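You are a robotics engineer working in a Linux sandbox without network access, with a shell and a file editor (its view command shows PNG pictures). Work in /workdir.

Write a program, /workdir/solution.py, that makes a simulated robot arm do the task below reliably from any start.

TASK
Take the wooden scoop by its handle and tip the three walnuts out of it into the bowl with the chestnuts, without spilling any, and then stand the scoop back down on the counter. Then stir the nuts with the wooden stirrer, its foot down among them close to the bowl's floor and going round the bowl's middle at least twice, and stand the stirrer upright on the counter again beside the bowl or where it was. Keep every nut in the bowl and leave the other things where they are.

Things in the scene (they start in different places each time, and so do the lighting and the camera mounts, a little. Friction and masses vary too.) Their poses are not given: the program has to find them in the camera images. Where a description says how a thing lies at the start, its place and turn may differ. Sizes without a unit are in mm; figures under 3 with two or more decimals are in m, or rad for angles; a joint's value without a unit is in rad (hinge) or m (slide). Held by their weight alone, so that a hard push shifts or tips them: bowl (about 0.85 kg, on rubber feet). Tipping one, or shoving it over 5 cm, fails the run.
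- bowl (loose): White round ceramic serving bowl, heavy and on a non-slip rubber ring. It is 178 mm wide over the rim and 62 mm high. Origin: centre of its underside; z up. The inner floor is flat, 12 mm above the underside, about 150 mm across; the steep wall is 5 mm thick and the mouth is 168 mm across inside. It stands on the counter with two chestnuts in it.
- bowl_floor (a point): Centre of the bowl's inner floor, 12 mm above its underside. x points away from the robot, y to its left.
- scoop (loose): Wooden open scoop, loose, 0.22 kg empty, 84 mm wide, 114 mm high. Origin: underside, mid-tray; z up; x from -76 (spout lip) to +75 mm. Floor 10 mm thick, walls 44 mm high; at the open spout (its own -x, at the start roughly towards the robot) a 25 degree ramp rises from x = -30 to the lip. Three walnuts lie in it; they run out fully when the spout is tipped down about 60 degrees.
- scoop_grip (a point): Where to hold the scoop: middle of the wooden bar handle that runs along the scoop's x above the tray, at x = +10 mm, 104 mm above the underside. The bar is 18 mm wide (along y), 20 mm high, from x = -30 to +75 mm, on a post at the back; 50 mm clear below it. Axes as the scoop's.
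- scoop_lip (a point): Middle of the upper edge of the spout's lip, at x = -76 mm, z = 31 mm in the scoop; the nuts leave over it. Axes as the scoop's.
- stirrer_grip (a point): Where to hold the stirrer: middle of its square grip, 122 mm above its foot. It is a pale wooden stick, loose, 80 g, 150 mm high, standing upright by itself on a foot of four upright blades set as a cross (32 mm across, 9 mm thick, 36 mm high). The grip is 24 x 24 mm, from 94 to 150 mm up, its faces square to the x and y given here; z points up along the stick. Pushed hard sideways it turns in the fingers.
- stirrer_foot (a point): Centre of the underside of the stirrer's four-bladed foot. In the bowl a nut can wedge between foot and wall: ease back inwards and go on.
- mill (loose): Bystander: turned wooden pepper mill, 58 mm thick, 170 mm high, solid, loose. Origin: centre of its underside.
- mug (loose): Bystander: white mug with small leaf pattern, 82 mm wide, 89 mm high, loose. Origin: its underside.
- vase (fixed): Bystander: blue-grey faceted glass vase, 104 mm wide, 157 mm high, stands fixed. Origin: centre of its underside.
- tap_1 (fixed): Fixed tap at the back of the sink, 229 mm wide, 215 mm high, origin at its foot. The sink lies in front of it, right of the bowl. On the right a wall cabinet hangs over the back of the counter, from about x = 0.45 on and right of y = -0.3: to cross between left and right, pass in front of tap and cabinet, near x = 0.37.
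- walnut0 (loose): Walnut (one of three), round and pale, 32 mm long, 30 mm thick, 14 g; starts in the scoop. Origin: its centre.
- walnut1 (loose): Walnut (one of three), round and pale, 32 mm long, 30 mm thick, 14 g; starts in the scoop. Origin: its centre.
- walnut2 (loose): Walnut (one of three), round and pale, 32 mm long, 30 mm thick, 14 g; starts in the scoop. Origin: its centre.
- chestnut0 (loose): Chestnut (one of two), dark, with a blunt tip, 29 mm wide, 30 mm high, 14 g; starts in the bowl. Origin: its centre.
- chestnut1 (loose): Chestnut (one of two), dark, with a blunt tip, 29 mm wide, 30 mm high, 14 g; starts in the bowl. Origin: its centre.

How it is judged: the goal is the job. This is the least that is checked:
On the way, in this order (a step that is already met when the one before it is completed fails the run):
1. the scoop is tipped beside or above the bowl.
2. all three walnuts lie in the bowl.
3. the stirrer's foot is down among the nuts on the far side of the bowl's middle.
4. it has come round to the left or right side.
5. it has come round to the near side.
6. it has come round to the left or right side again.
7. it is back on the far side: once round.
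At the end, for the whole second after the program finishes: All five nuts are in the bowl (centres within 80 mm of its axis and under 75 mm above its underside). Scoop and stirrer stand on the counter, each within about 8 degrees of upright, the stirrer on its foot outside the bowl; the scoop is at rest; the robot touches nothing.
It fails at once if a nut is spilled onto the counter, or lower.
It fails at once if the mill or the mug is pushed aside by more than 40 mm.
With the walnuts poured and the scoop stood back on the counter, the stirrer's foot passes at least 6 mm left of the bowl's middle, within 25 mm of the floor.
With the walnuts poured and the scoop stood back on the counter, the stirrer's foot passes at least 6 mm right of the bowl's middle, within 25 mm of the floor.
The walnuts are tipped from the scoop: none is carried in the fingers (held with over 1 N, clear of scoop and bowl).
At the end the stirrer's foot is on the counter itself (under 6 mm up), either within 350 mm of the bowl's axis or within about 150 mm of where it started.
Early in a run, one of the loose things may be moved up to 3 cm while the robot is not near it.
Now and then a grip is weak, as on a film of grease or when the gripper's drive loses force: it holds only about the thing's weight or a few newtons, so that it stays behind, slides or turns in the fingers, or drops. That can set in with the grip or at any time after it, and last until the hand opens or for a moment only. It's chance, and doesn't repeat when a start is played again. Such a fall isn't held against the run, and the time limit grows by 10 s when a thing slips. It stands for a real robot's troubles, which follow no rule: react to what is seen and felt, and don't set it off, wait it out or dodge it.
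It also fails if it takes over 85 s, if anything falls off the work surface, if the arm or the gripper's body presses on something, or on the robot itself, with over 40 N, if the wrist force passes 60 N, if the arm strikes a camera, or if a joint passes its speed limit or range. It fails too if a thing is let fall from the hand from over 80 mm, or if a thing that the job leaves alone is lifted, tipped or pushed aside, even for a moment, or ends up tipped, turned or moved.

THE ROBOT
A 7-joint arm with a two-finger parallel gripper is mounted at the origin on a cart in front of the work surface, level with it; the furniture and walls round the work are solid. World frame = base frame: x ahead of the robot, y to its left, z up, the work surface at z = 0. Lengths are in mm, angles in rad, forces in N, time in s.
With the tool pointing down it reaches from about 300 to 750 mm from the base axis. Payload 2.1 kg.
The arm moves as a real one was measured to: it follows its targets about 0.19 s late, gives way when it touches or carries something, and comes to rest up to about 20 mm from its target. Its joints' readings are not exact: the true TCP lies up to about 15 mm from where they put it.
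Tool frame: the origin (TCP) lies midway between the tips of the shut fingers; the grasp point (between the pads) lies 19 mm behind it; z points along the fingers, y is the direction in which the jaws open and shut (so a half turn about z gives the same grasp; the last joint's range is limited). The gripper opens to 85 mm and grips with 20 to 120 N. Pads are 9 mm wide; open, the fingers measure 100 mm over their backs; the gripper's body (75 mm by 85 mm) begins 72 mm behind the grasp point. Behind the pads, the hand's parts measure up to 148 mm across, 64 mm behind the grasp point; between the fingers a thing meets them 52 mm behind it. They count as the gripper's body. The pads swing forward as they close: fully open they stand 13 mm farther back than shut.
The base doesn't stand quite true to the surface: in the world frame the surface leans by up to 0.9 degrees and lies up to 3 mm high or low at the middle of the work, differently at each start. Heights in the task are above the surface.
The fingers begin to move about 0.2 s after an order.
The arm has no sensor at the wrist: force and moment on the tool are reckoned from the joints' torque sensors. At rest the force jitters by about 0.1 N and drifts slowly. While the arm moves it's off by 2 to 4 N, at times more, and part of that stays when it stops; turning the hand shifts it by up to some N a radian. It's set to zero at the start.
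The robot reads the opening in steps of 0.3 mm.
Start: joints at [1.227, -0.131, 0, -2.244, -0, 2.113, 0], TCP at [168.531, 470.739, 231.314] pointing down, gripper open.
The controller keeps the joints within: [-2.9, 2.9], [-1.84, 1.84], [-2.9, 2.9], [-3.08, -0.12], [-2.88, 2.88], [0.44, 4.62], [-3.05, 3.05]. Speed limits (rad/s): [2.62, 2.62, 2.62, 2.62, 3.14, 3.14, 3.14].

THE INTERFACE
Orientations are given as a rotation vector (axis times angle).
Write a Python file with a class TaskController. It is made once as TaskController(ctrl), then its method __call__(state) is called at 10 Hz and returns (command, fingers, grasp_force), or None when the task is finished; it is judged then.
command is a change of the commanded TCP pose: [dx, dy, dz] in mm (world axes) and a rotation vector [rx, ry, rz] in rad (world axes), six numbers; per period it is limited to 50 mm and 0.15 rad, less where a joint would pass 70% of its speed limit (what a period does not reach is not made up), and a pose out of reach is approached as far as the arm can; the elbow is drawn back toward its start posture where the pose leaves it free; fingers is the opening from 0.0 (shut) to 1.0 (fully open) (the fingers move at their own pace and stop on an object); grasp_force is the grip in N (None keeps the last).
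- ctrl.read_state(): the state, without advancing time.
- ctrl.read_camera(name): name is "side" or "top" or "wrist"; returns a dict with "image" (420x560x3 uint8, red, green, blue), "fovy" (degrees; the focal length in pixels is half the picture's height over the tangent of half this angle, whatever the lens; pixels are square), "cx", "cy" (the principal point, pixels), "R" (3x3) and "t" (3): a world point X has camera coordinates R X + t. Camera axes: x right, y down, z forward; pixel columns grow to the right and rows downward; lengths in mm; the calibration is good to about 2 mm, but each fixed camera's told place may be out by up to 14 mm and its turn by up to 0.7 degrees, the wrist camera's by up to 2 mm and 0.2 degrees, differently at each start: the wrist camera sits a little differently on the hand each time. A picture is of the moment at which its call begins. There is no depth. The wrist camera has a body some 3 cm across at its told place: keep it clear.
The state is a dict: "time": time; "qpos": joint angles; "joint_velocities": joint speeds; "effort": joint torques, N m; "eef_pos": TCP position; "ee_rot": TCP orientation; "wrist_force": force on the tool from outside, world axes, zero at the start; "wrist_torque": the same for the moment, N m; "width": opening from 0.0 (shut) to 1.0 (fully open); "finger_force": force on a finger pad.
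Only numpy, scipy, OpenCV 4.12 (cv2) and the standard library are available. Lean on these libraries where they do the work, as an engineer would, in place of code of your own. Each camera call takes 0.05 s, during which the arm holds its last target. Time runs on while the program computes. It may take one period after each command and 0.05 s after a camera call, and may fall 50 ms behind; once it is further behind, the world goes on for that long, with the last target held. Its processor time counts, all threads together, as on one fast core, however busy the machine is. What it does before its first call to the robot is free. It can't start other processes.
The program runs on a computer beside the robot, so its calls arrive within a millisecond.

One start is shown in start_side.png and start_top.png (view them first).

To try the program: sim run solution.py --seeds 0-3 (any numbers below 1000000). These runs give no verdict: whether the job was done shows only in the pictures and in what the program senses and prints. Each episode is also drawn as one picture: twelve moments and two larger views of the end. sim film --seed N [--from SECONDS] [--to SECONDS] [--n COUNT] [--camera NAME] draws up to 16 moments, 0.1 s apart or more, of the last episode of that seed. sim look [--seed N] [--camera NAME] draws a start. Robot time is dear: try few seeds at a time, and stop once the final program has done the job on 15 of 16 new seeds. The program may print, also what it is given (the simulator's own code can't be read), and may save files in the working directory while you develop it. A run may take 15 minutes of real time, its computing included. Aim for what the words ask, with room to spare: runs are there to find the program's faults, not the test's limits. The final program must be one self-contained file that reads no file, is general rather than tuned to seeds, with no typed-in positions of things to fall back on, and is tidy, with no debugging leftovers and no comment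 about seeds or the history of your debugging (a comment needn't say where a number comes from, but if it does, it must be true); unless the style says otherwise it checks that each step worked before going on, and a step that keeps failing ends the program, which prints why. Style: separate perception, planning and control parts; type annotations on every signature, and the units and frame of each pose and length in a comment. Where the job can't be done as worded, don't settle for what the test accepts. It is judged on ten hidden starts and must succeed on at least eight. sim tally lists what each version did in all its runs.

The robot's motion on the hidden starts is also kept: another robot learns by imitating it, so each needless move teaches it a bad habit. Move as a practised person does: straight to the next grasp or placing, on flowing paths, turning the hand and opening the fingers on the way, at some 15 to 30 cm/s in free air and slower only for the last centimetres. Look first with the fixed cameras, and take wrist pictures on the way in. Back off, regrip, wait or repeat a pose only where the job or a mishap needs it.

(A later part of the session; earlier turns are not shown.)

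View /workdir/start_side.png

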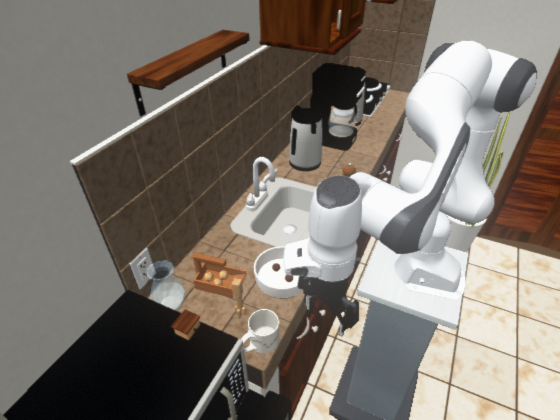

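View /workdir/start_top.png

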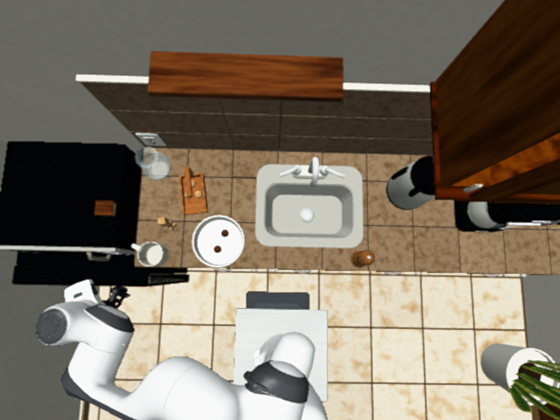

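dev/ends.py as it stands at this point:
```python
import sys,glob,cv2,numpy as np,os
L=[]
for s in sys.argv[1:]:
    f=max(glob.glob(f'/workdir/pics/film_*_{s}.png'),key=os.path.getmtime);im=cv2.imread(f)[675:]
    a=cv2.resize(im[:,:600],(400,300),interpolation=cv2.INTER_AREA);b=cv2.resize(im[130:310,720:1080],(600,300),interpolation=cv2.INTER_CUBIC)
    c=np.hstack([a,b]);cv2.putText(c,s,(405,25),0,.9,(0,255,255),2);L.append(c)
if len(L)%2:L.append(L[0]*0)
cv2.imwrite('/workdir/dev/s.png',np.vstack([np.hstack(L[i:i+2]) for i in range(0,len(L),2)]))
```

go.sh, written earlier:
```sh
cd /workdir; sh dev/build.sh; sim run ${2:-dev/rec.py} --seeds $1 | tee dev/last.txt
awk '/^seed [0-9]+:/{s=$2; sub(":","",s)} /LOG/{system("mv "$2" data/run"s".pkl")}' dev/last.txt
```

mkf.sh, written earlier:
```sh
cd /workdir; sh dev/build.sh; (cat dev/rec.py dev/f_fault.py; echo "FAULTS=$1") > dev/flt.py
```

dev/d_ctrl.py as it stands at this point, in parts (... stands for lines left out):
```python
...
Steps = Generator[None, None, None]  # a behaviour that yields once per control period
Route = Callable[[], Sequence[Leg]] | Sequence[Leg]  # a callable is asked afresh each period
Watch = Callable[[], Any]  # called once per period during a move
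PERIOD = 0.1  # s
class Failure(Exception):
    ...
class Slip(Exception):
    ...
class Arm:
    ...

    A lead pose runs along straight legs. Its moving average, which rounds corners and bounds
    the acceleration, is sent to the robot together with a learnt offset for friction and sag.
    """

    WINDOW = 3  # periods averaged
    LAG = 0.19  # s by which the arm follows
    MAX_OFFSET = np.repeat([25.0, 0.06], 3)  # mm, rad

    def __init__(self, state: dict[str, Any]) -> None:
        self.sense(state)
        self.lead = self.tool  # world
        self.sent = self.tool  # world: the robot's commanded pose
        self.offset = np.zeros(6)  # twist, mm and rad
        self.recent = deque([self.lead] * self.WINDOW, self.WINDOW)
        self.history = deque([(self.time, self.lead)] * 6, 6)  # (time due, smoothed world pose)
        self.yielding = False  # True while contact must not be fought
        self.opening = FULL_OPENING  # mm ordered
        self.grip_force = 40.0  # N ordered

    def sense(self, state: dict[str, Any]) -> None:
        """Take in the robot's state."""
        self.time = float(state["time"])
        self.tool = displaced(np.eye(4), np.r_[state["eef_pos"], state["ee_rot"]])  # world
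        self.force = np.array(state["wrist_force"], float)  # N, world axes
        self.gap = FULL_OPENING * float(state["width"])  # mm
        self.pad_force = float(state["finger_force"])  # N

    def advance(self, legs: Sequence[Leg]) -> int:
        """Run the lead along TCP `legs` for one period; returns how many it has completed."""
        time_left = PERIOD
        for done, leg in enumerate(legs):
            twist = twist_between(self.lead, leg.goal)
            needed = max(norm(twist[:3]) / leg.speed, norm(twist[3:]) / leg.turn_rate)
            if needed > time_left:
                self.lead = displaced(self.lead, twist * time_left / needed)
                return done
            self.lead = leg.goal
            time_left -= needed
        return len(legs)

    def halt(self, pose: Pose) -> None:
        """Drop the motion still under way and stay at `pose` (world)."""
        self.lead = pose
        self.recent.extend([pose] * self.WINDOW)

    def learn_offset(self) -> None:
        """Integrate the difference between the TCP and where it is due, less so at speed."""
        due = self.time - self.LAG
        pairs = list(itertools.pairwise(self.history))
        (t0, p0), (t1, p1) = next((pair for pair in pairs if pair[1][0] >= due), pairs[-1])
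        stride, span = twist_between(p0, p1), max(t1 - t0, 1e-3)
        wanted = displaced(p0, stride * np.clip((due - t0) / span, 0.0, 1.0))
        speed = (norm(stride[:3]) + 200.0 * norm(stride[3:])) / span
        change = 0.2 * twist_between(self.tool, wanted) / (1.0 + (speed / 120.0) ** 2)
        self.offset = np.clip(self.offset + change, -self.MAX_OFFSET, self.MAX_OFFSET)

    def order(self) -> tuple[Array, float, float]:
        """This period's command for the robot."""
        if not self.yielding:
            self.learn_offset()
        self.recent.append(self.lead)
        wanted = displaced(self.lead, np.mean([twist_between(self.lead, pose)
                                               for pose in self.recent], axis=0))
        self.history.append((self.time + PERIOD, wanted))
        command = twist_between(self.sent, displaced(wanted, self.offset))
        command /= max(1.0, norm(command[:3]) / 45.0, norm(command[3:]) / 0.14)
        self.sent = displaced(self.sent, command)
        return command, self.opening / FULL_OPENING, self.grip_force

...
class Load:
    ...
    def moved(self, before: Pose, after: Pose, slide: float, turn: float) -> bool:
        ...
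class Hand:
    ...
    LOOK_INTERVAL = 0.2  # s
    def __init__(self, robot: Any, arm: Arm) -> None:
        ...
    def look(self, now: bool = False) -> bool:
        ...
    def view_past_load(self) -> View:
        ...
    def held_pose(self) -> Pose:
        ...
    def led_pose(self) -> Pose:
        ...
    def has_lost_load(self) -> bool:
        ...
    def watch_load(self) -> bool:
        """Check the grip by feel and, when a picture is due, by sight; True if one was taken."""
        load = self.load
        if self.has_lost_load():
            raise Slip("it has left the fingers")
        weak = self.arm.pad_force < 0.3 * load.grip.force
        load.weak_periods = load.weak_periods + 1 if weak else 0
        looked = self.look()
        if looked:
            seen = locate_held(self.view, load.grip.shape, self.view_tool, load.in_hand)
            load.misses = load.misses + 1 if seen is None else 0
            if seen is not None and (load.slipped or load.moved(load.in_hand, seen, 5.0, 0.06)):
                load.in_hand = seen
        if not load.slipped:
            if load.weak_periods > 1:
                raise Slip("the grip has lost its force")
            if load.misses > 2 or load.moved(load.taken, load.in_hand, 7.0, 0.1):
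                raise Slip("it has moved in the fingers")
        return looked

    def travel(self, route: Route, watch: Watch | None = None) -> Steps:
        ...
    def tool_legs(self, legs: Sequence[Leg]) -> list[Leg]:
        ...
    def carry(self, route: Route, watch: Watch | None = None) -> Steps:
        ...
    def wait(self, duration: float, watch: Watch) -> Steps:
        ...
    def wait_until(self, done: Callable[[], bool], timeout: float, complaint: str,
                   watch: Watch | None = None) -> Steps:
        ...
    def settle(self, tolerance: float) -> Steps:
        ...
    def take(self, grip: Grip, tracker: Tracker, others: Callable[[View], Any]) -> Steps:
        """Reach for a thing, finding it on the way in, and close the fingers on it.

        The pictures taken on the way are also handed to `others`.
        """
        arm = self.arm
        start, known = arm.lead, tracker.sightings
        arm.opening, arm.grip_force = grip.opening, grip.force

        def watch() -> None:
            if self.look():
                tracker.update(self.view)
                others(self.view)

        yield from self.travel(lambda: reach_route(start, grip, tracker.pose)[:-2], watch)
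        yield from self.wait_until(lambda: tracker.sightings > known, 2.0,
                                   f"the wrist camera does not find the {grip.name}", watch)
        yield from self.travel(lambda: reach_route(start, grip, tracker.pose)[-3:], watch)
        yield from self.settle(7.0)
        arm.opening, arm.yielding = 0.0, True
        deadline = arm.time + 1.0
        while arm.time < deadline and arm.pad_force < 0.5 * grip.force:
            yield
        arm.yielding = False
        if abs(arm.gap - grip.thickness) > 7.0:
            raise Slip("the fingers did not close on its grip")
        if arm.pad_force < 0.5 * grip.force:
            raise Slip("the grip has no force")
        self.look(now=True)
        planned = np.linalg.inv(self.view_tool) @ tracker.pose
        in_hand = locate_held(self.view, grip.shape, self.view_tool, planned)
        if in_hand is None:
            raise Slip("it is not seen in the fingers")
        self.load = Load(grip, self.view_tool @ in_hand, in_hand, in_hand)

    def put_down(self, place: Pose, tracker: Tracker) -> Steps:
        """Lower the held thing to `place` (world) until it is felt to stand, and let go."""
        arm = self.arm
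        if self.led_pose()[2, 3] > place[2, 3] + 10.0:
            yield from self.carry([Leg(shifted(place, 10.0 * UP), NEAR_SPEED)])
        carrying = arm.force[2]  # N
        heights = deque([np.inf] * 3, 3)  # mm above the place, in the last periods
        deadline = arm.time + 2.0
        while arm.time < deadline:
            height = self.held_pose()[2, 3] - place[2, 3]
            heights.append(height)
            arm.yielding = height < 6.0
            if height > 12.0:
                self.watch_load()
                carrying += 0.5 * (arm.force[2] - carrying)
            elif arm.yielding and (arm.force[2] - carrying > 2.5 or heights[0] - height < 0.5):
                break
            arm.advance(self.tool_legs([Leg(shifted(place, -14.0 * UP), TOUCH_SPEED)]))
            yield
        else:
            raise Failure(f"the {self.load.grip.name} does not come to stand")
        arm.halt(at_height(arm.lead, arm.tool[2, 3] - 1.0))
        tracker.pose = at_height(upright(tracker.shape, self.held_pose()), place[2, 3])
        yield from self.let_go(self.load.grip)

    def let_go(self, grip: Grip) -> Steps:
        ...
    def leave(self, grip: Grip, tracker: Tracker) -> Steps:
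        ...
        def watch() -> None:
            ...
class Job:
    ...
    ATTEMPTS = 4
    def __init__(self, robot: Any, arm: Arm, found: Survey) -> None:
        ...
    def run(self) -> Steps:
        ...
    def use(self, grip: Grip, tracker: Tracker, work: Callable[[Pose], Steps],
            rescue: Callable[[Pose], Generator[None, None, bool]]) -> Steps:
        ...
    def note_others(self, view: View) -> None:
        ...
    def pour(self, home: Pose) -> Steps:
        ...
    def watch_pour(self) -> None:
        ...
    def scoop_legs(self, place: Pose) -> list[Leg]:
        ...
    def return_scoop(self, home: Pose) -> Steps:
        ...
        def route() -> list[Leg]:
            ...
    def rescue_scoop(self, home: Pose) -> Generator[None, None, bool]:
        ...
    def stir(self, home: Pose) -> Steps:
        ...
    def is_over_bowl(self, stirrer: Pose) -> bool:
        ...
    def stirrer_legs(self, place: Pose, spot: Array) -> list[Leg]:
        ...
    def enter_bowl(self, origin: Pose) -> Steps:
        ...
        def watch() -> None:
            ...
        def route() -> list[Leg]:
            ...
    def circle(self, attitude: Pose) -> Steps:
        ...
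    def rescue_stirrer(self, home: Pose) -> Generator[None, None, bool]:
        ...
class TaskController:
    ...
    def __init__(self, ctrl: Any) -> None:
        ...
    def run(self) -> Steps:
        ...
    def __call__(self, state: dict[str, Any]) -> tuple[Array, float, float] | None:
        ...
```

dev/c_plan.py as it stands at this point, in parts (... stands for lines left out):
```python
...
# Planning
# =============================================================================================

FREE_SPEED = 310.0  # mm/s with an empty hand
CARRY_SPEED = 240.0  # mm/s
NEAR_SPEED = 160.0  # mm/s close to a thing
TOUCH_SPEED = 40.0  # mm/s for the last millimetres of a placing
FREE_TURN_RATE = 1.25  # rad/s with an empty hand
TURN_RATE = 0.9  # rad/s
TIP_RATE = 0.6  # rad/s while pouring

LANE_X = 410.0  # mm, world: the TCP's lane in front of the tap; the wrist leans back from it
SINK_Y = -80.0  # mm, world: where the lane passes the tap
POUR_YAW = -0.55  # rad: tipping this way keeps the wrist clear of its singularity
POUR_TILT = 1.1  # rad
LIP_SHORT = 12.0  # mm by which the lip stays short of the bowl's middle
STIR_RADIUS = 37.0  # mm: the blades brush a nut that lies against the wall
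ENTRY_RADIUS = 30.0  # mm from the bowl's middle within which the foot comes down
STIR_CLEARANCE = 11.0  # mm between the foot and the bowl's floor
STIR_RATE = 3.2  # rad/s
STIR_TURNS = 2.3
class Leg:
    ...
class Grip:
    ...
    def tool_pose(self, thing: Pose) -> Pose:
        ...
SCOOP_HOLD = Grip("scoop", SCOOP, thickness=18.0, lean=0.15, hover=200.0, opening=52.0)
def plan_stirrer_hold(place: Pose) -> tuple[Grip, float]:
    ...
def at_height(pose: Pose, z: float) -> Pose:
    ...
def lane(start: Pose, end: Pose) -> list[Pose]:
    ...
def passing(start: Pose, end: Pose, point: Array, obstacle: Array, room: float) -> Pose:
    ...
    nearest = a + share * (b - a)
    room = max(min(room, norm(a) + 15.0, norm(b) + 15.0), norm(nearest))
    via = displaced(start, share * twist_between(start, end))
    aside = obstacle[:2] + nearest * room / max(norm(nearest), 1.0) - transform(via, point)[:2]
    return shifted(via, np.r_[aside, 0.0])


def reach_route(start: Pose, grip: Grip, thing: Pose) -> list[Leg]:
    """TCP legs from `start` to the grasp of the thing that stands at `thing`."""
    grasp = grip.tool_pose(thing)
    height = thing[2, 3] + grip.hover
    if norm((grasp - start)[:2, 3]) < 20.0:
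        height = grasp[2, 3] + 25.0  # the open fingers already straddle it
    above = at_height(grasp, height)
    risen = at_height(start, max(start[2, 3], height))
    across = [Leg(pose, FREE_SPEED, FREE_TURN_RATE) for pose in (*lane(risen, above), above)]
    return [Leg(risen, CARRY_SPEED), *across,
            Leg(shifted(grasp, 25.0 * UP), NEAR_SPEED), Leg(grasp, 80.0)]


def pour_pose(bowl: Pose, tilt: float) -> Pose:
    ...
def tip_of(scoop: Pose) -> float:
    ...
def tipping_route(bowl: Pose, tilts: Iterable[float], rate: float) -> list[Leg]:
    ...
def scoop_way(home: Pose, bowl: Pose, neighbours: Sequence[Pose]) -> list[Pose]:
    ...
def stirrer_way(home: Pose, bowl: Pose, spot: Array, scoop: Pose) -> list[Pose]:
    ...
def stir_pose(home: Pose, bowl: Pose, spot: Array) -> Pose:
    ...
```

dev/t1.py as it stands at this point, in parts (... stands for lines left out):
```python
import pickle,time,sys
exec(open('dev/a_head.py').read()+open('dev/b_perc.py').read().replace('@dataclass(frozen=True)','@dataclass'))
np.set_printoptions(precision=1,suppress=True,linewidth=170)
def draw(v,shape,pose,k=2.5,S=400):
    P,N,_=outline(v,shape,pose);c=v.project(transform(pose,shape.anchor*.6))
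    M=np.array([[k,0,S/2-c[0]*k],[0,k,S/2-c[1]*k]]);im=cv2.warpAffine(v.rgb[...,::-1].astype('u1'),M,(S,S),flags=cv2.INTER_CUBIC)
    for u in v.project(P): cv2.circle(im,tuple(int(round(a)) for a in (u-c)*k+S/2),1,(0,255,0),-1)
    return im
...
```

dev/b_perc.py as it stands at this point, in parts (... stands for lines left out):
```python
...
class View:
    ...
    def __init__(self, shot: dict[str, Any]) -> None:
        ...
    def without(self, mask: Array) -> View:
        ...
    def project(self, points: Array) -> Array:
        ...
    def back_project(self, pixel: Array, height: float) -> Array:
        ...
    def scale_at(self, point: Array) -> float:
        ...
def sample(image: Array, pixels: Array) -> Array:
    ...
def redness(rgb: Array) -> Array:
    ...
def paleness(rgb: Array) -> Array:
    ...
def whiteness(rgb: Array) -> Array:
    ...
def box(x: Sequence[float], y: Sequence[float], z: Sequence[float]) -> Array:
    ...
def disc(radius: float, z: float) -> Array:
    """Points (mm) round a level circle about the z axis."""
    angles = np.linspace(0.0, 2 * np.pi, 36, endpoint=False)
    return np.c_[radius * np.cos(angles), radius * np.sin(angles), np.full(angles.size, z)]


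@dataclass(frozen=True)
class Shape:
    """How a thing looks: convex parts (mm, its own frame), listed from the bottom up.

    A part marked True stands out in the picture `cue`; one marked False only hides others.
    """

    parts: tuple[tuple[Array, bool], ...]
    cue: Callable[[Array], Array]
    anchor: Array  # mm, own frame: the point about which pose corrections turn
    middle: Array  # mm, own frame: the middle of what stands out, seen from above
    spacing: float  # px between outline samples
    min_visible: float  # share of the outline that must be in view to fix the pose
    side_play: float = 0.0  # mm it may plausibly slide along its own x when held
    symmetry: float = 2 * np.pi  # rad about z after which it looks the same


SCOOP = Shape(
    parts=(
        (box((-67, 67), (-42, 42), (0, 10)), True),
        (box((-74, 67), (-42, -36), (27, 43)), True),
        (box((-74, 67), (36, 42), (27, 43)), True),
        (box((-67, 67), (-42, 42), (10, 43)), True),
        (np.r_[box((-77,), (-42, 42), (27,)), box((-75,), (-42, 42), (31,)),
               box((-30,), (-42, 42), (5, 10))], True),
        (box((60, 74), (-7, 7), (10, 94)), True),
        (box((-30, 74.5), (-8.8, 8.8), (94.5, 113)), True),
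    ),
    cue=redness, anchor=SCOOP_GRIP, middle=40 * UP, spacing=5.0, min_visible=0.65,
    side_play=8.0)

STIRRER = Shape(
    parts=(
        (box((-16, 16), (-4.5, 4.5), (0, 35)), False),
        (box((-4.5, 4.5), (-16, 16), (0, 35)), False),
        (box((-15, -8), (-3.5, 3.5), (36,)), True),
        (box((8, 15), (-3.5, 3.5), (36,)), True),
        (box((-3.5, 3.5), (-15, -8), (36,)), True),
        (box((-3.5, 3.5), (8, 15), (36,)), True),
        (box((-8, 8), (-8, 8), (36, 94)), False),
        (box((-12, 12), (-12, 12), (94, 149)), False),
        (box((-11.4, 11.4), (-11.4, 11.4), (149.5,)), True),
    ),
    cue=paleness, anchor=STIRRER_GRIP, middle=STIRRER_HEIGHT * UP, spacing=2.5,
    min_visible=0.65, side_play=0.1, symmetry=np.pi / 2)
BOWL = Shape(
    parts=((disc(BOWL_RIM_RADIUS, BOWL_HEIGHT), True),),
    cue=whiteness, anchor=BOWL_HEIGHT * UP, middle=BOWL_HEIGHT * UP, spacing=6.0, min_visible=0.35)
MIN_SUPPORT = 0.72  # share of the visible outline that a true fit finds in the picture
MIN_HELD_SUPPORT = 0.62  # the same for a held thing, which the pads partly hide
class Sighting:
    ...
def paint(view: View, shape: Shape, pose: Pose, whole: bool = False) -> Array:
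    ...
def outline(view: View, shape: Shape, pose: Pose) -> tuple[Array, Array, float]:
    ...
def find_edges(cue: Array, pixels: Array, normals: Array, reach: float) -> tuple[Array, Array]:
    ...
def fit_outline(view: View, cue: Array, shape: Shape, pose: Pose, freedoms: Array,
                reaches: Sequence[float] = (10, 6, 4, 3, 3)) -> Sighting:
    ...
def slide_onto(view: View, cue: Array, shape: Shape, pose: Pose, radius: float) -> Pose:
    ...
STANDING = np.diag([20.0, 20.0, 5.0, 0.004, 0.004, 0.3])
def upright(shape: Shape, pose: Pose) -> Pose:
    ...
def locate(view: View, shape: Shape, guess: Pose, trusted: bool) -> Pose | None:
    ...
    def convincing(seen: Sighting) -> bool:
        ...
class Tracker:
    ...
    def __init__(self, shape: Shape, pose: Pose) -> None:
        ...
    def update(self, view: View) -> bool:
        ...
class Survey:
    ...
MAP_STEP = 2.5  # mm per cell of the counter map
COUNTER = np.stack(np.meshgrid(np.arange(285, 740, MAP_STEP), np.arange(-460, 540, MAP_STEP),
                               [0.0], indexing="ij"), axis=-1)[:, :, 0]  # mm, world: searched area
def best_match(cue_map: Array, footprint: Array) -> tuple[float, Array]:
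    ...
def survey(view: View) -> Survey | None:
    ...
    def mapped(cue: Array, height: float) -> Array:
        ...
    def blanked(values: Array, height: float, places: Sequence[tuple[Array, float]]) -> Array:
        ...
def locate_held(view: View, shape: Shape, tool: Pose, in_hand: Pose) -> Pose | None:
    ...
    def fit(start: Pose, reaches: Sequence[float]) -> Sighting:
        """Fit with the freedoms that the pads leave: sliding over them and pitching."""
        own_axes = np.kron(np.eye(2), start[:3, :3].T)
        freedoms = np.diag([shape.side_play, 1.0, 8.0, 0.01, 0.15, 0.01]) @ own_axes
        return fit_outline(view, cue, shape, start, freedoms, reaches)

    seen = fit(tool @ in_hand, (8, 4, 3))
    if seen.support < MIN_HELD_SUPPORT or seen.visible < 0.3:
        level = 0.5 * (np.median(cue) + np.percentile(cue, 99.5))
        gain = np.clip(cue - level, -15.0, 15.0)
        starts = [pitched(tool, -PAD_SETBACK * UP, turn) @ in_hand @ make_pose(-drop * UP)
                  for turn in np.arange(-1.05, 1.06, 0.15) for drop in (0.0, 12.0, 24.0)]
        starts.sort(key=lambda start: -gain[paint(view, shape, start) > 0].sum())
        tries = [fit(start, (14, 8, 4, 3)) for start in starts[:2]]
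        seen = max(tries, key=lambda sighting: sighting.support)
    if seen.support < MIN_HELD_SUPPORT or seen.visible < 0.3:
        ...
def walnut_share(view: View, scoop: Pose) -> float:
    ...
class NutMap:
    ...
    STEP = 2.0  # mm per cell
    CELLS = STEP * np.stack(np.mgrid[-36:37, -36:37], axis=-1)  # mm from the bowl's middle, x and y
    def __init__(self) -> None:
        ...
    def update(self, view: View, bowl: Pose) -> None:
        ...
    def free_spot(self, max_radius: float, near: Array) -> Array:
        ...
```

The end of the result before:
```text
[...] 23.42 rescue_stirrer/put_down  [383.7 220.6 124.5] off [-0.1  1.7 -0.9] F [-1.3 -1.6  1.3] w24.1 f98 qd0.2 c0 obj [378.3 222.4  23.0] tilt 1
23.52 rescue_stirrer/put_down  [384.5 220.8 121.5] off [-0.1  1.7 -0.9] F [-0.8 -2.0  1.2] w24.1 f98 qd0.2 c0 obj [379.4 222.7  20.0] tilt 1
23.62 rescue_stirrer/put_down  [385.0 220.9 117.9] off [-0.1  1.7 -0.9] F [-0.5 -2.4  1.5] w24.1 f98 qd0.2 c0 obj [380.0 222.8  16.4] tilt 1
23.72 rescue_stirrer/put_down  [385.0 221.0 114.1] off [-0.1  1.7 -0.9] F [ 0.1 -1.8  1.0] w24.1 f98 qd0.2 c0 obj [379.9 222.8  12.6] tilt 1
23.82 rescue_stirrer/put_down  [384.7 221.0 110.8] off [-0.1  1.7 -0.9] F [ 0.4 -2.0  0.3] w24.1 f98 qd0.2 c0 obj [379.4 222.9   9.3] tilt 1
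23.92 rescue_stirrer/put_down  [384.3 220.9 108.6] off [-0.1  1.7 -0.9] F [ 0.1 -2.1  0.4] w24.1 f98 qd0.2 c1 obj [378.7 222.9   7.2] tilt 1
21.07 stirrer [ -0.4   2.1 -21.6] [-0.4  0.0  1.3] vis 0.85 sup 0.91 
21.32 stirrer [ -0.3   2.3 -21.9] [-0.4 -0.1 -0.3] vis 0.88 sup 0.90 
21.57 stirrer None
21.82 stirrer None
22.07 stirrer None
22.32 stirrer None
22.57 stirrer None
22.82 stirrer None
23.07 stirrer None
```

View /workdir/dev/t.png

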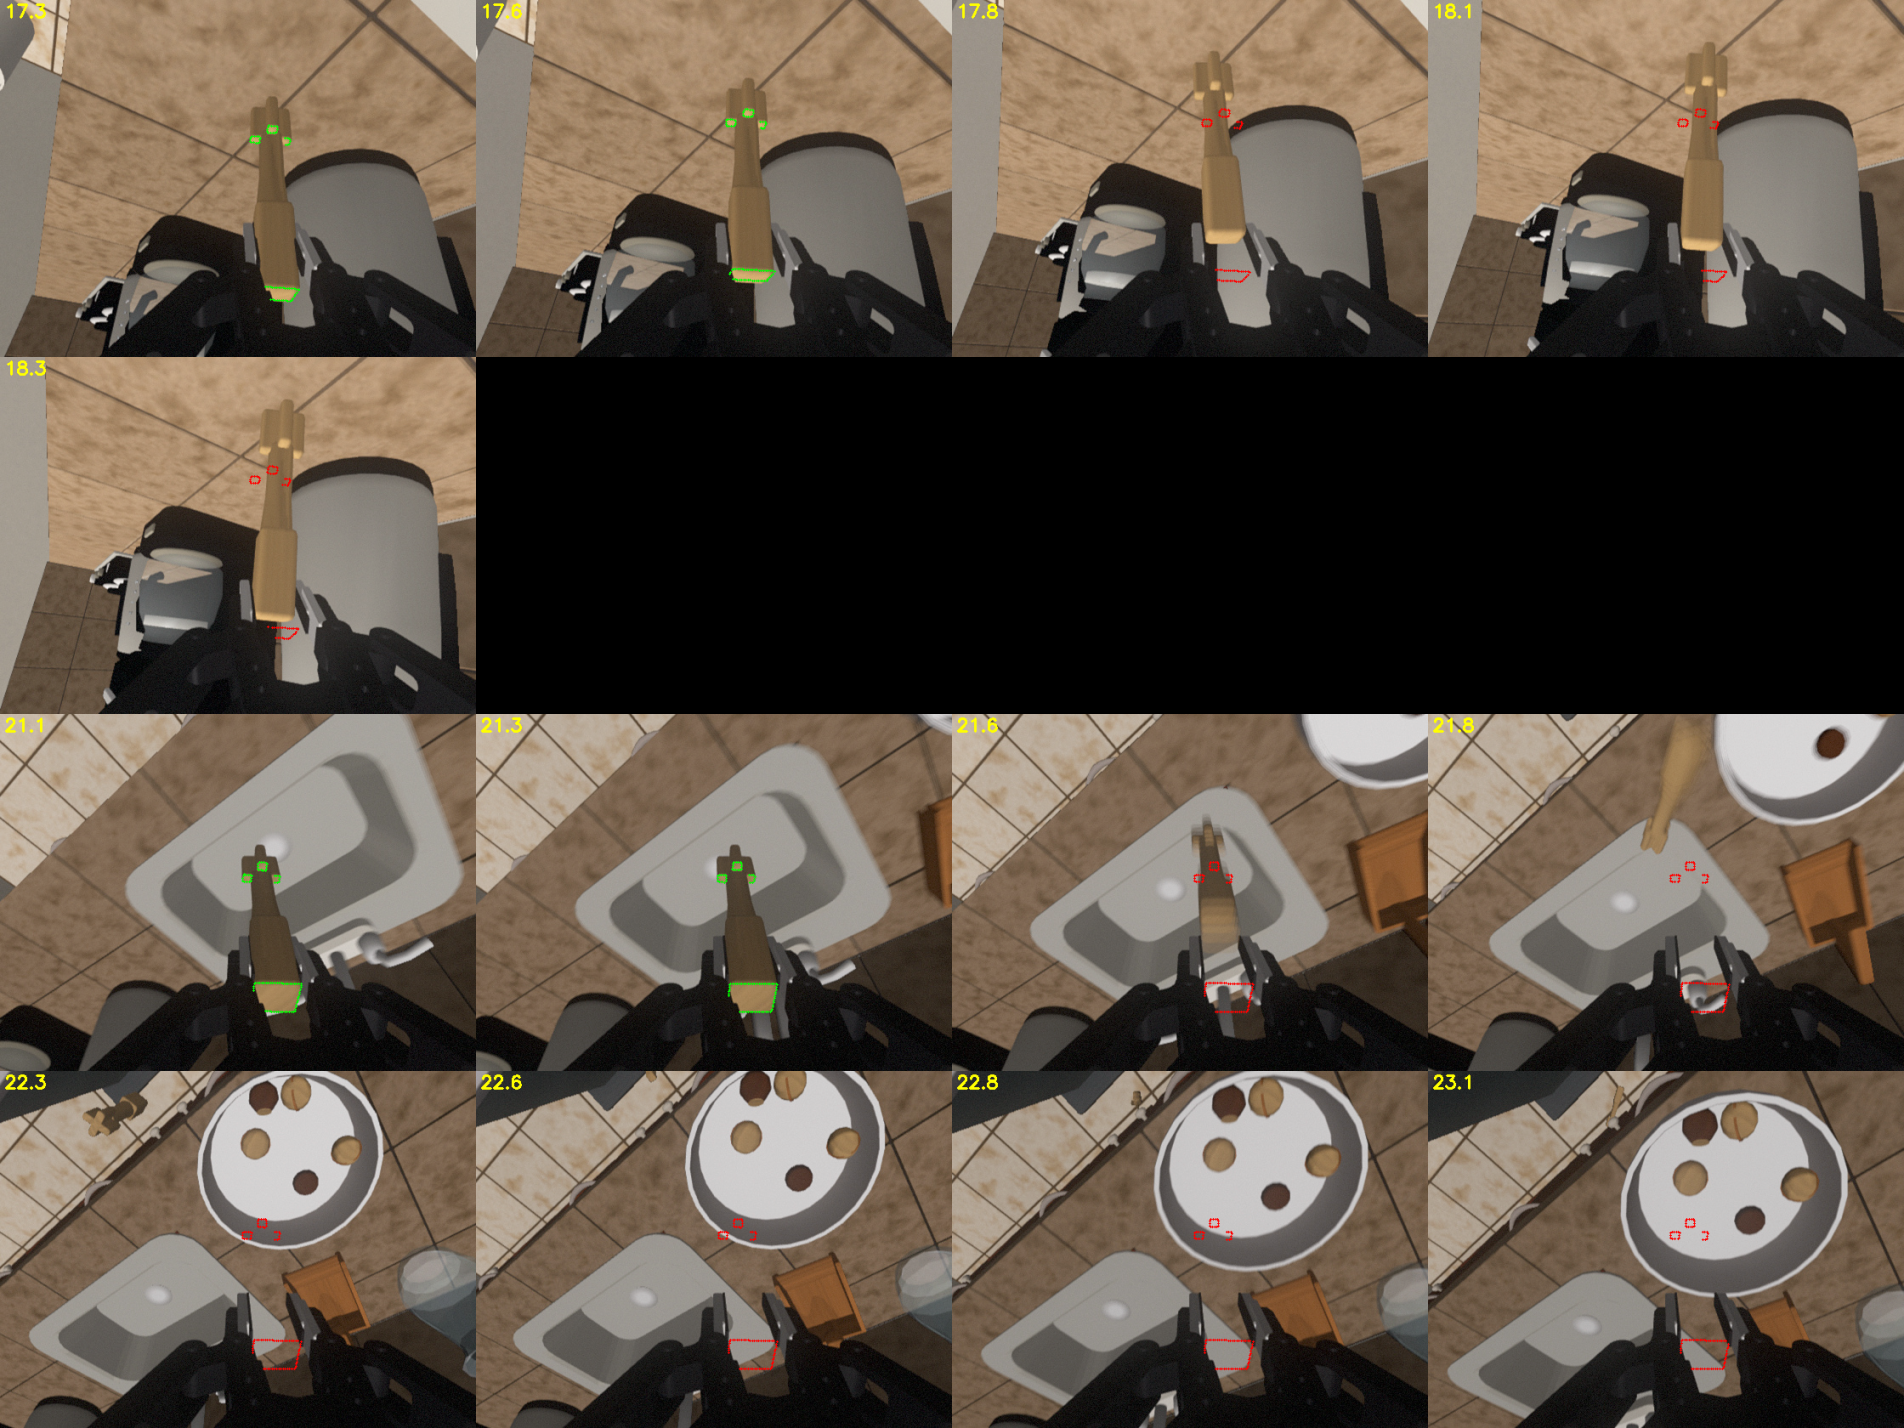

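```bash
cd /workdir; OMP_NUM_THREADS=1 python3 dev/show.py "
np.set_printoptions(precision=2)
for s,a,b,k in ((14,7,20,2),(12,0,16,4)):
  log,_=load(s)
  for e in log[::k]:
    if a<e['st']['time']<b: print('%.1f %-20s'%(e['st']['time'],e['ph'][-20:]),e['st']['qpos'],twist_between(tool(e['st']),e['ref'])[3:],e['off'][3:],'tilt %.2f'%(np.pi-tilt_of(tool(e['st']))))
"
```

```text
7.2 pour/carry/travel    [ 0.75 -0.03  0.13 -2.46 -1.14  2.19  2.26] [-0.09 -0.14  0.00] [ 0.01 -0.02 -0.01] tilt 0.85
7.4 pour/carry/travel    [ 0.80  0.02  0.17 -2.46 -1.22  2.06  2.39] [-0.09 -0.14  0.00] [ 0.01 -0.02 -0.01] tilt 0.97
7.7 pour/wait            [ 0.86  0.09  0.20 -2.46 -1.27  1.93  2.51] [-0.06 -0.10  0.01] [ 0.01 -0.02 -0.01] tilt 1.09
7.9 n_scoop/carry/travel [ 0.92  0.16  0.20 -2.43 -1.31  1.83  2.58] [ 0.03  0.05 -0.00] [ 0.01 -0.02 -0.00] tilt 1.18
8.2 n_scoop/carry/travel [ 0.91  0.16  0.14 -2.41 -1.31  1.88  2.55] [0.02 0.09 0.02] [ 0.01 -0.02 -0.00] tilt 1.15
8.4 n_scoop/carry/travel [ 0.86  0.12  0.07 -2.41 -1.34  1.99  2.46] [-0.02  0.05  0.09] [ 0.01 -0.02 -0.00] tilt 1.09
8.7 n_scoop/carry/travel [ 0.80  0.11 -0.00 -2.40 -1.45  2.10  2.39] [-0.02  0.03  0.20] [ 0.01 -0.02  0.00] tilt 1.08
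8.9 n_scoop/carry/travel [ 0.75  0.11 -0.05 -2.39 -1.63  2.26  2.37] [-0.02  0.02  0.23] [ 0.00 -0.02  0.00] tilt 1.07
9.2 n_scoop/carry/travel [ 0.69  0.13 -0.10 -2.34 -1.85  2.45  2.36] [-0.02  0.01  0.20] [ 0.00 -0.02  0.00] tilt 1.07
9.4 ut_down/carry/travel [ 0.63  0.18 -0.13 -2.25 -2.08  2.60  2.40] [0.00 0.01 0.07] [ 0.00 -0.01  0.00] tilt 1.07
9.7 ut_down/carry/travel [ 0.61  0.23 -0.13 -2.20 -2.19  2.64  2.46] [0.01 0.01 0.02] [ 0.01 -0.01  0.00] tilt 1.08
9.9 eturn_scoop/put_down [ 0.59  0.30 -0.10 -2.19 -2.26  2.64  2.53] [ 0.01 -0.01 -0.01] [ 0.01 -0.01  0.00] tilt 1.05
10.2 eturn_scoop/put_down [ 0.57  0.36 -0.08 -2.17 -2.29  2.61  2.59] [ 0.01 -0.02 -0.01] [ 0.01 -0.02  0.00] tilt 1.05
10.4 wn/let_go/wait_until [ 0.56  0.39 -0.06 -2.16 -2.31  2.59  2.60] [ 0.01 -0.01 -0.00] [ 0.01 -0.02  0.00] tilt 1.05
10.6 wn/let_go/wait_until [ 0.55  0.40 -0.05 -2.15 -2.32  2.58  2.61] [ 0.00 -0.00 -0.00] [ 0.01 -0.02  0.00] tilt 1.06
10.8 travel               [ 0.54  0.40 -0.04 -2.15 -2.32  2.58  2.61] [-0.00  0.01 -0.00] [ 0.01 -0.02  0.00] tilt 1.06
11.1 travel               [ 0.53  0.39 -0.03 -2.14 -2.31  2.58  2.60] [-0.01  0.17 -0.00] [ 0.01 -0.02  0.00] tilt 1.07
11.3 travel               [ 0.51  0.33 -0.05 -2.11 -2.04  2.75  2.32] [0.01 0.29 0.00] [ 0.01 -0.02  0.00] tilt 0.94
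11.6 travel               [ 0.48  0.29 -0.08 -2.11 -1.61  2.86  1.87] [0.01 0.41 0.00] [ 0.01 -0.01  0.00] tilt 0.80
11.8 wait_until           [ 0.45  0.29 -0.04 -2.11 -1.17  2.87  1.44] [ 0.02  0.49 -0.00] [0.01 0.01 0.01] tilt 0.68
12.1 wait_until           [ 0.35  0.28  0.08 -2.09 -0.73  2.78  1.02] [0.02 0.38 0.00] [0.01 0.04 0.01] tilt 0.53
12.3 take/travel          [ 0.31  0.28  0.13 -2.05 -0.54  2.68  0.84] [0.02 0.30 0.00] [0.02 0.06 0.01] tilt 0.45
12.6 take/travel          [ 0.31  0.28  0.14 -2.05 -0.48  2.66  0.79] [ 0.01  0.25 -0.04] [0.02 0.06 0.01] tilt 0.42
12.8 take/travel          [ 0.31  0.22  0.12 -2.10 -0.47  2.65  0.79] [ 0.02  0.23 -0.09] [0.02 0.06 0.01] tilt 0.42
13.1 take/travel          [ 0.30  0.09  0.08 -2.26 -0.49  2.66  0.82] [ 0.05  0.20 -0.10] [0.03 0.06 0.01] tilt 0.42
13.3 take/travel          [ 0.27 -0.05  0.04 -2.43 -0.56  2.69  0.89] [ 0.08  0.19 -0.10] [0.03 0.06 0.01] tilt 0.44
13.6 take/travel          [ 0.21 -0.18  0.01 -2.58 -0.63  2.72  0.94] [ 0.09  0.17 -0.10] [0.04 0.06 0.01] tilt 0.46
13.8 take/travel          [ 0.13 -0.31 -0.01 -2.71 -0.69  2.74  0.96] [ 0.11  0.16 -0.10] [0.04 0.06 0.01] tilt 0.48
14.1 take/travel          [ 0.04 -0.43 -0.05 -2.83 -0.74  2.75  0.96] [ 0.12  0.15 -0.09] [0.05 0.06 0.01] tilt 0.50
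14.3 take/travel          [-0.06 -0.54 -0.11 -2.93 -0.80  2.77  0.96] [ 0.13  0.14 -0.08] [0.06 0.06 0.01] tilt 0.52
14.6 take/travel          [-0.19 -0.57 -0.16 -2.96 -0.89  2.83  0.96] [ 0.14  0.14 -0.10] [0.06 0.06 0.01] tilt 0.56
14.8 take/travel          [-0.33 -0.52 -0.18 -2.92 -0.97  2.90  0.97] [ 0.16  0.13 -0.13] [0.06 0.06 0.01] tilt 0.59
15.1 take/travel          [-0.45 -0.39 -0.16 -2.81 -1.06  2.93  1.06] [ 0.18  0.10 -0.13] [0.06 0.06 0.01] tilt 0.62
15.3 take/travel          [-0.56 -0.25 -0.13 -2.68 -1.12  2.94  1.17] [ 0.20  0.06 -0.12] [0.06 0.06 0.01] tilt 0.64
15.6 take/travel          [-0.63 -0.12 -0.12 -2.54 -1.16  2.94  1.25] [ 0.21  0.06 -0.08] [0.06 0.06 0.01] tilt 0.66
15.8 take/travel          [-0.66 -0.02 -0.12 -2.45 -1.25  2.94  1.37] [ 0.22  0.06 -0.02] [0.06 0.06 0.01] tilt 0.67
16.1 take/travel          [-0.67  0.06 -0.11 -2.40 -1.43  2.94  1.57] [0.23 0.05 0.01] [0.06 0.06 0.01] tilt 0.68
16.4 ke/settle/wait_until [-0.67  0.12 -0.11 -2.37 -1.57  2.94  1.72] [0.23 0.05 0.01] [0.06 0.06 0.01] tilt 0.68
16.6 take                 [-0.67  0.16 -0.11 -2.35 -1.64  2.94  1.79] [0.23 0.05 0.01] [0.06 0.06 0.01] tilt 0.68
16.8 take                 [-0.68  0.17 -0.10 -2.34 -1.67  2.94  1.82] [0.23 0.05 0.01] [0.06 0.06 0.01] tilt 0.68
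16.9 take                 [-0.69  0.18 -0.09 -2.34 -1.67  2.94  1.82] [0.23 0.05 0.01] [0.06 0.06 0.01] tilt 0.68
17.2 er_bowl/carry/travel [-0.70  0.18 -0.08 -2.34 -1.68  2.94  1.82] [0.15 0.03 0.00] [0.06 0.06 0.01] tilt 0.68
17.4 er_bowl/carry/travel [-0.70  0.17 -0.06 -2.33 -1.82  2.93  1.95] [ 0.06  0.02 -0.02] [0.06 0.06 0.01] tilt 0.72
17.7 ut_down/carry/travel [-0.69  0.11 -0.01 -2.37 -1.95  2.81  2.10] [0.15 0.02 0.00] [0.06 0.06 0.01] tilt 0.84
17.9 cue_stirrer/put_down [-0.69  0.09 -0.01 -2.39 -2.13  2.77  2.26] [0.14 0.03 0.00] [0.06 0.06 0.01] tilt 0.90
18.2 cue_stirrer/put_down [-0.69  0.12  0.01 -2.41 -2.31  2.68  2.45] [ 0.21  0.07 -0.00] [0.06 0.06 0.00] tilt 0.98
18.4 cue_stirrer/put_down [-0.69  0.14  0.02 -2.42 -2.33  2.65  2.48] [ 0.22  0.07 -0.00] [0.06 0.06 0.00] tilt 0.99
18.6 cue_stirrer/put_down [-0.69  0.14  0.03 -2.42 -2.35  2.63  2.50] [ 0.23  0.08 -0.00] [0.06 0.06 0.00] tilt 1.00
18.9 cue_stirrer/put_down [-0.69  0.14  0.03 -2.42 -2.37  2.61  2.52] [ 0.24  0.09 -0.00] [0.06 0.06 0.00] tilt 1.02
19.1 cue_stirrer/put_down [-0.69  0.14  0.04 -2.43 -2.38  2.59  2.54] [ 0.25  0.10 -0.00] [ 0.06  0.06 -0.00] tilt 1.03
19.2 cue_stirrer/put_down [-0.69  0.14  0.05 -2.44 -2.39  2.57  2.55] [ 0.26  0.10 -0.01] [ 0.06  0.06 -0.00] tilt 1.04
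19.4 cue_stirrer/put_down [-0.69  0.14  0.05 -2.45 -2.40  2.55  2.57] [ 0.27  0.11 -0.01] [ 0.06  0.06 -0.01] tilt 1.06
19.6 cue_stirrer/put_down [-0.69  0.15  0.06 -2.45 -2.41  2.53  2.58] [ 0.28  0.12 -0.01] [ 0.06  0.06 -0.01] tilt 1.07
19.9                      [-0.69  0.15  0.06 -2.46 -2.41  2.52  2.59] [ 0.29  0.12 -0.00] [ 0.06  0.06 -0.01] tilt 1.07
0.6 take/travel          [ 1.19 -0.12 -0.03 -2.25 -0.01  2.12  0.06] [ 0.02 -0.04 -0.29] [ 0.00 -0.00 -0.00] tilt 0.01
1.1 take/travel          [ 1.03 -0.12 -0.12 -2.28 -0.06  2.18  0.26] [ 0.02 -0.04 -0.29] [ 0.00 -0.00 -0.00] tilt 0.04
1.6 take/travel          [ 0.89 -0.08 -0.20 -2.25 -0.09  2.24  0.47] [ 0.01 -0.03 -0.27] [ 0.00 -0.00 -0.00] tilt 0.08
2.0 take/travel          [ 0.76  0.07 -0.26 -2.09 -0.09  2.25  0.66] [ 0.01 -0.02 -0.26] [ 0.00 -0.00 -0.00] tilt 0.13
2.5 take/travel          [ 0.66  0.23 -0.29 -1.92 -0.07  2.25  0.80] [ 0.02  0.00 -0.03] [ 0.00 -0.00 -0.01] tilt 0.16
3.0 take/travel          [ 0.63  0.33 -0.25 -1.94 -0.06  2.36  0.83] [ 0.02 -0.00 -0.01] [ 0.01 -0.00 -0.01] tilt 0.16
3.5 take                 [ 0.60  0.38 -0.22 -1.97 -0.06  2.45  0.84] [ 0.01 -0.00 -0.00] [ 0.02 -0.00 -0.02] tilt 0.15
3.9 take                 [ 0.58  0.39 -0.20 -1.98 -0.06  2.46  0.84] [ 0.00 -0.00 -0.00] [ 0.02 -0.00 -0.02] tilt 0.15
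4.4 pour/carry/travel    [ 0.56  0.38 -0.18 -1.98 -0.06  2.46  0.84] [-0.01  0.00 -0.00] [ 0.02 -0.00 -0.02] tilt 0.15
4.9 pour/carry/travel    [ 0.56  0.24 -0.15 -1.99 -0.08  2.33  0.91] [-0.01  0.02 -0.06] [ 0.01 -0.00 -0.02] tilt 0.14
5.4 pour/carry/travel    [ 0.61  0.07 -0.09 -2.22 -0.14  2.33  1.15] [-0.05 -0.11 -0.01] [ 0.01 -0.00 -0.01] tilt 0.12
5.9 pour/carry/travel    [ 0.64 -0.04 -0.01 -2.36 -0.45  2.37  1.51] [-0.06 -0.14  0.02] [ 0.02 -0.01 -0.01] tilt 0.32
6.4 pour/carry/travel    [ 0.66 -0.06  0.10 -2.43 -0.78  2.36  1.89] [-0.09 -0.14  0.00] [ 0.02 -0.01 -0.01] tilt 0.55
6.9 pour/carry/travel    [ 0.73 -0.05  0.21 -2.46 -1.02  2.18  2.21] [-0.09 -0.13  0.00] [ 0.01 -0.02 -0.01] tilt 0.79
7.4 pour/carry/travel    [ 0.84  0.06  0.27 -2.45 -1.17  1.93  2.46] [-0.08 -0.13  0.00] [ 0.01 -0.02 -0.01] tilt 1.03
7.9 n_scoop/carry/travel [ 0.96  0.20  0.26 -2.38 -1.23  1.75  2.59] [0.01 0.00 0.00] [ 0.00 -0.03 -0.01] tilt 1.19
8.4 n_scoop/carry/travel [ 0.98  0.17  0.16 -2.37 -1.21  1.86  2.53] [0.12 0.22 0.01] [ 0.00 -0.03 -0.00] tilt 1.10
8.9 n_scoop/carry/travel [ 0.86 -0.02  0.01 -2.40 -0.98  2.20  2.12] [0.13 0.21 0.02] [ 0.00 -0.03  0.00] tilt 0.74
9.4 n_scoop/carry/travel [ 0.78 -0.07 -0.13 -2.39 -0.53  2.37  1.58] [0.11 0.16 0.04] [ 0.01 -0.02  0.00] tilt 0.37
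9.9 n_scoop/carry/travel [ 0.68  0.07 -0.22 -2.19 -0.15  2.37  1.05] [-0.01  0.04  0.06] [ 0.01 -0.02  0.00] tilt 0.17
10.4 ut_down/carry/travel [ 0.60  0.26 -0.22 -1.98 -0.10  2.35  0.87] [0.00 0.03 0.01] [ 0.01 -0.01  0.01] tilt 0.18
10.9 eturn_scoop/put_down [ 0.57  0.36 -0.19 -1.97 -0.09  2.42  0.87] [0.02 0.00 0.00] [ 0.01 -0.01  0.01] tilt 0.16
11.3 wn/let_go/wait_until [ 0.55  0.39 -0.16 -1.97 -0.09  2.46  0.87] [0.01 0.00 0.00] [ 0.02 -0.01  0.01] tilt 0.15
11.8 travel               [ 0.53  0.39 -0.15 -1.97 -0.09  2.46  0.87] [0.00 0.00 0.00] [ 0.02 -0.01  0.01] tilt 0.15
12.2 take/travel          [ 0.52  0.32 -0.14 -1.93 -0.09  2.37  0.86] [-0.01  0.02 -0.01] [ 0.02 -0.00  0.01] tilt 0.16
12.7 take/travel          [ 0.48  0.17 -0.14 -2.04 -0.11  2.31  0.85] [-0.02 -0.02 -0.05] [0.01 0.00 0.01] tilt 0.15
13.2 take/travel          [ 0.38 -0.10 -0.19 -2.37 -0.21  2.37  0.85] [-0.01 -0.04 -0.06] [0.01 0.00 0.01] tilt 0.17
13.7 take/travel          [ 0.21 -0.36 -0.25 -2.63 -0.32  2.40  0.83] [-0.01 -0.04 -0.05] [ 0.01 -0.00  0.01] tilt 0.19
14.2 take/travel          [-0.01 -0.51 -0.34 -2.76 -0.41  2.44  0.68] [-0.02 -0.04  0.09] [ 0.01 -0.01  0.01] tilt 0.22
14.7 take/travel          [-0.07 -0.54 -0.67 -2.74 -0.43  2.50  0.04] [-0.02 -0.03  0.20] [ 0.01 -0.01  0.01] tilt 0.25
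15.2 take/travel          [-0.03 -0.51 -0.87 -2.69 -0.35  2.56 -0.38] [-0.02  0.01  0.00] [ 0.01 -0.01  0.01] tilt 0.30
15.7 ke/settle/wait_until [ 0.01 -0.34 -0.91 -2.74 -0.21  2.73 -0.50] [-0.01 -0.00 -0.02] [ 0.00 -0.00  0.01] tilt 0.28
```

```bash
cd /workdir; python3 - <<'E'
def rep(s,a,b):
    assert a in s,a
    return s.replace(a,b)
s=open('dev/d_ctrl.py').read()
s=rep(s,"""    MAX_OFFSET = np.repeat([25.0, 0.06], 3)  # mm, rad
""","""    MAX_OFFSET = np.repeat([20.0, 0.06], 3)  # mm, rad
    USUAL_ERROR = np.repeat([22.0, 0.08], 3)  # mm, rad: the most that friction and lag explain
    JOINT_SPEED_LIMITS = np.array([2.62, 2.62, 2.62, 2.62, 3.14, 3.14, 3.14])  # rad/s
""")
s=rep(s,"        self.yielding = False  # True while","        self.pace = 1.0  # share of the legs' speeds in use\n        self.yielding = False  # True while")
s=rep(s,"""state["finger_force"])  # N
""","""state["finger_force"])  # N
        self.joint_haste = float(np.max(np.abs(state["joint_velocities"]) / self.JOINT_SPEED_LIMITS))
""")
s=rep(s,"""        time_left = PERIOD
""","""        self.pace = float(np.clip(self.pace + 1.2 * (0.42 - self.joint_haste), 0.35, 1.0))
        time_left = PERIOD * self.pace
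""")
s=rep(s,'''for one period; returns how many it has completed."""''','''for one period; returns how many it has completed.

        The lead slows down while a joint nears the speed at which the robot cuts commands.
        """''')
a=s.index("    def learn_offset");b=s.index("    def order")
s=s[:a]+'''    def learn_offset(self) -> None:
        """Integrate the difference between the TCP and where it is due, less so at speed.

        An error too large for friction, with nothing pushing back, means that the robot has
        cut a command short; the record of its commanded pose is then set back to match.
        """
        due = self.time - self.LAG
        pairs = list(itertools.pairwise(self.history))
        (t0, p0), (t1, p1) = next((pair for pair in pairs if pair[1][0] >= due), pairs[-1])
        stride, span = twist_between(p0, p1), max(t1 - t0, 1e-3)
        error = twist_between(self.tool, displaced(p0, stride * np.clip((due - t0) / span, 0, 1)))
        speed = (norm(stride[:3]) + 200.0 * norm(stride[3:])) / span
        learnt = self.offset + 0.2 * error / (1.0 + (speed / 120.0) ** 2)
        self.offset = np.clip(learnt, -self.MAX_OFFSET, self.MAX_OFFSET)
        if norm(self.force) < 12.0:
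            unexplained = error - np.clip(error, -self.USUAL_ERROR, self.USUAL_ERROR)
            self.sent = displaced(self.sent, self.offset - learnt - 0.2 * unexplained)

'''+s[b:]
a=s.index("        carrying = arm.force[2]");b=s.index("            arm.advance(self.tool_legs([Leg(shifted(place, -14.0")
s=s[:a]+'''        heights = deque([np.inf] * 3, 3)  # mm above the place, in the last periods
        deadline = arm.time + 2.5
        while arm.time < deadline:
            height = self.held_pose()[2, 3] - place[2, 3]
            heights.append(height)
            arm.yielding = height < 6.0
            stalled = heights[0] - height < 0.5
            if arm.force[2] - airborne > 8.0:
                break
            if arm.yielding and (stalled or arm.force[2] - carrying > 2.5):
                break
            if height > 12.0:
                self.watch_load()
                carrying += 0.5 * (arm.force[2] - carrying)
'''+s[b:]
s=rep(s,"""        arm = self.arm
        if self.led_pose()""","""        arm = self.arm
        airborne = carrying = arm.force[2]  # N: upward force at the start, and lately
        if self.led_pose()""")
s=rep(s,"""        yield from self.travel(lambda: reach_route(start, grip, tracker.pose)[:-2], watch)
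        yield from self.wait_until(lambda: tracker.sightings > known, 2.0,
                                   f"the wrist camera does not find the {grip.name}", watch)
        yield from self.travel(lambda: reach_route(start, grip, tracker.pose)[-3:], watch)
""","""        def seen() -> bool:
            return tracker.sightings > known

        yield from self.travel(lambda: reach_route(start, grip, tracker.pose, seen())[:-2], watch)
        yield from self.wait_until(seen, 2.0, f"the wrist camera does not find the {grip.name}",
                                   watch)
        yield from self.travel(lambda: reach_route(start, grip, tracker.pose, True)[-3:], watch)
""")
s=rep(s,"""            load.misses = load.misses + 1 if seen is None else 0
""","""            if seen is not None and load.moved(load.taken, seen, 50.0, load.grip.shape.swing):
                seen = None
            load.misses = load.misses + 1 if seen is None else 0
""")
s=rep(s,"load.misses > 2 or","load.misses > 1 or")
open('dev/d_ctrl.py','w').write(s)
s=open('dev/c_plan.py').read()
s=rep(s,'''thing: Pose) -> list[Leg]:
    """TCP legs from `start` to the grasp of the thing that stands at `thing`."""''','''thing: Pose, seen: bool) -> list[Leg]:
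    """TCP legs from `start` to the grasp of a thing at `thing` (world), `seen` there or not."""''')
s=rep(s,"    if norm((grasp - start)[:2, 3]) < 20.0:","    if seen and norm((grasp - start)[:2, 3]) < 20.0:")
s=rep(s,"FREE_TURN_RATE = 1.25","FREE_TURN_RATE = 1.15")
open('dev/c_plan.py','w').write(s)
s=open('dev/b_perc.py').read()
s=rep(s,"    symmetry: float","    swing: float = 0.0  # rad it may plausibly pitch between the pads\n    symmetry: float")
s=rep(s,"side_play=8.0)","side_play=8.0, swing=1.3)")
s=rep(s,"side_play=0.1, ","side_play=0.1, swing=0.45, ")
a=s.index("        starts = [pitched(tool");b=s.index("        seen = max(tries, key=lambda sighting: sighting.support)\n    if seen.support < MIN_HELD")
s=s[:a]+'''        slid = [in_hand @ make_pose(-drop * UP) for drop in (0.0, 12.0, 24.0)]
        swung = [pitched(tool, -PAD_SETBACK * UP, turn) @ pose
                 for turn in np.linspace(-0.8, 0.8, 13) * shape.swing for pose in slid]
        swung.sort(key=lambda start: -gain[paint(view, shape, start) > 0].sum())
        starts = swung[:2] + [tool @ pose for pose in slid[1:]]
        tries = [fit(start, (14, 7, 3)) for start in starts]
'''+s[b:]
open('dev/b_perc.py','w').write(s)
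E
sh dev/mkf.sh "[('scoop',lambda j,t:tilt_of(j.hand.held_pose())>.85,17.85,.15),('stirrer',lambda j,t:t>0,24.3,.55)];GREASE=True"; sh dev/go.sh 14,3 dev/flt.py; OMP_NUM_THREADS=1 python3 dev/an.py 14 3; python3 dev/ends.py 14 3
```

View /workdir/dev/s.png

```text
seed 14: ran (23.16 s, 0.06 s of it while the program computed)
  peaks (forces smoothed over 0.04 s; joint_speed as a share of its limit): {'wrist_N': 3.93, 'joint_speed': 0.68}
  printed:
    7.4 FAULT 0
    7.8 s: scoop: it has moved in the fingers
    17.7 FAULT 1
    18.1 s: stirrer: it has moved in the fingers
    21.9 s: stopped: the wrist camera does not find the stirrer
    LOG /workdir/data/r_745060540.pkl turns 0.00
seed 3: ran (20.02 s, 0.17 s of it while the program computed)
  peaks (forces smoothed over 0.04 s; joint_speed as a share of its limit): {'wrist_N': 13.01, 'joint_speed': 0.61}
  printed:
    7.5 FAULT 0
    7.9 s: scoop: it has moved in the fingers
    14.8 FAULT 1
    15.2 s: stirrer: it has moved in the fingers
    18.7 s: stopped: the wrist camera does not find the stirrer
    LOG /workdir/data/r_736676311.pkl turns 0.00
seed 3 drawn, picture: /workdir/pics/film_38_3.png
seed 14 drawn, picture: /workdir/pics/film_38_14.png
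2 run
14:  q4 0.26 stir [ 444.9 -406.6    8.5] -1.03 cab 22 wall 50 shelf 61 | minpad 0 | scoop at [ -1.9  -0.0 -20.6] drift [ 7.4 52.7] miss 0 sup 0.75 | stirrer at [ -2.2  -0.0 -20.2] drift [53.3  1.0] miss 0 sup 0.64
3:  q4 0.39 stir [478.3 445.9   6.8] -0.36 cab 399 wall 142 shelf 125 | minpad 0 | scoop at [ -2.2   0.1 -20.4] drift [ 6.8 53.6] miss 1 sup 0.73 | stirrer at [ -1.8   0.2 -17.7] drift [46.1  3.4] miss 1 sup 0.74
```

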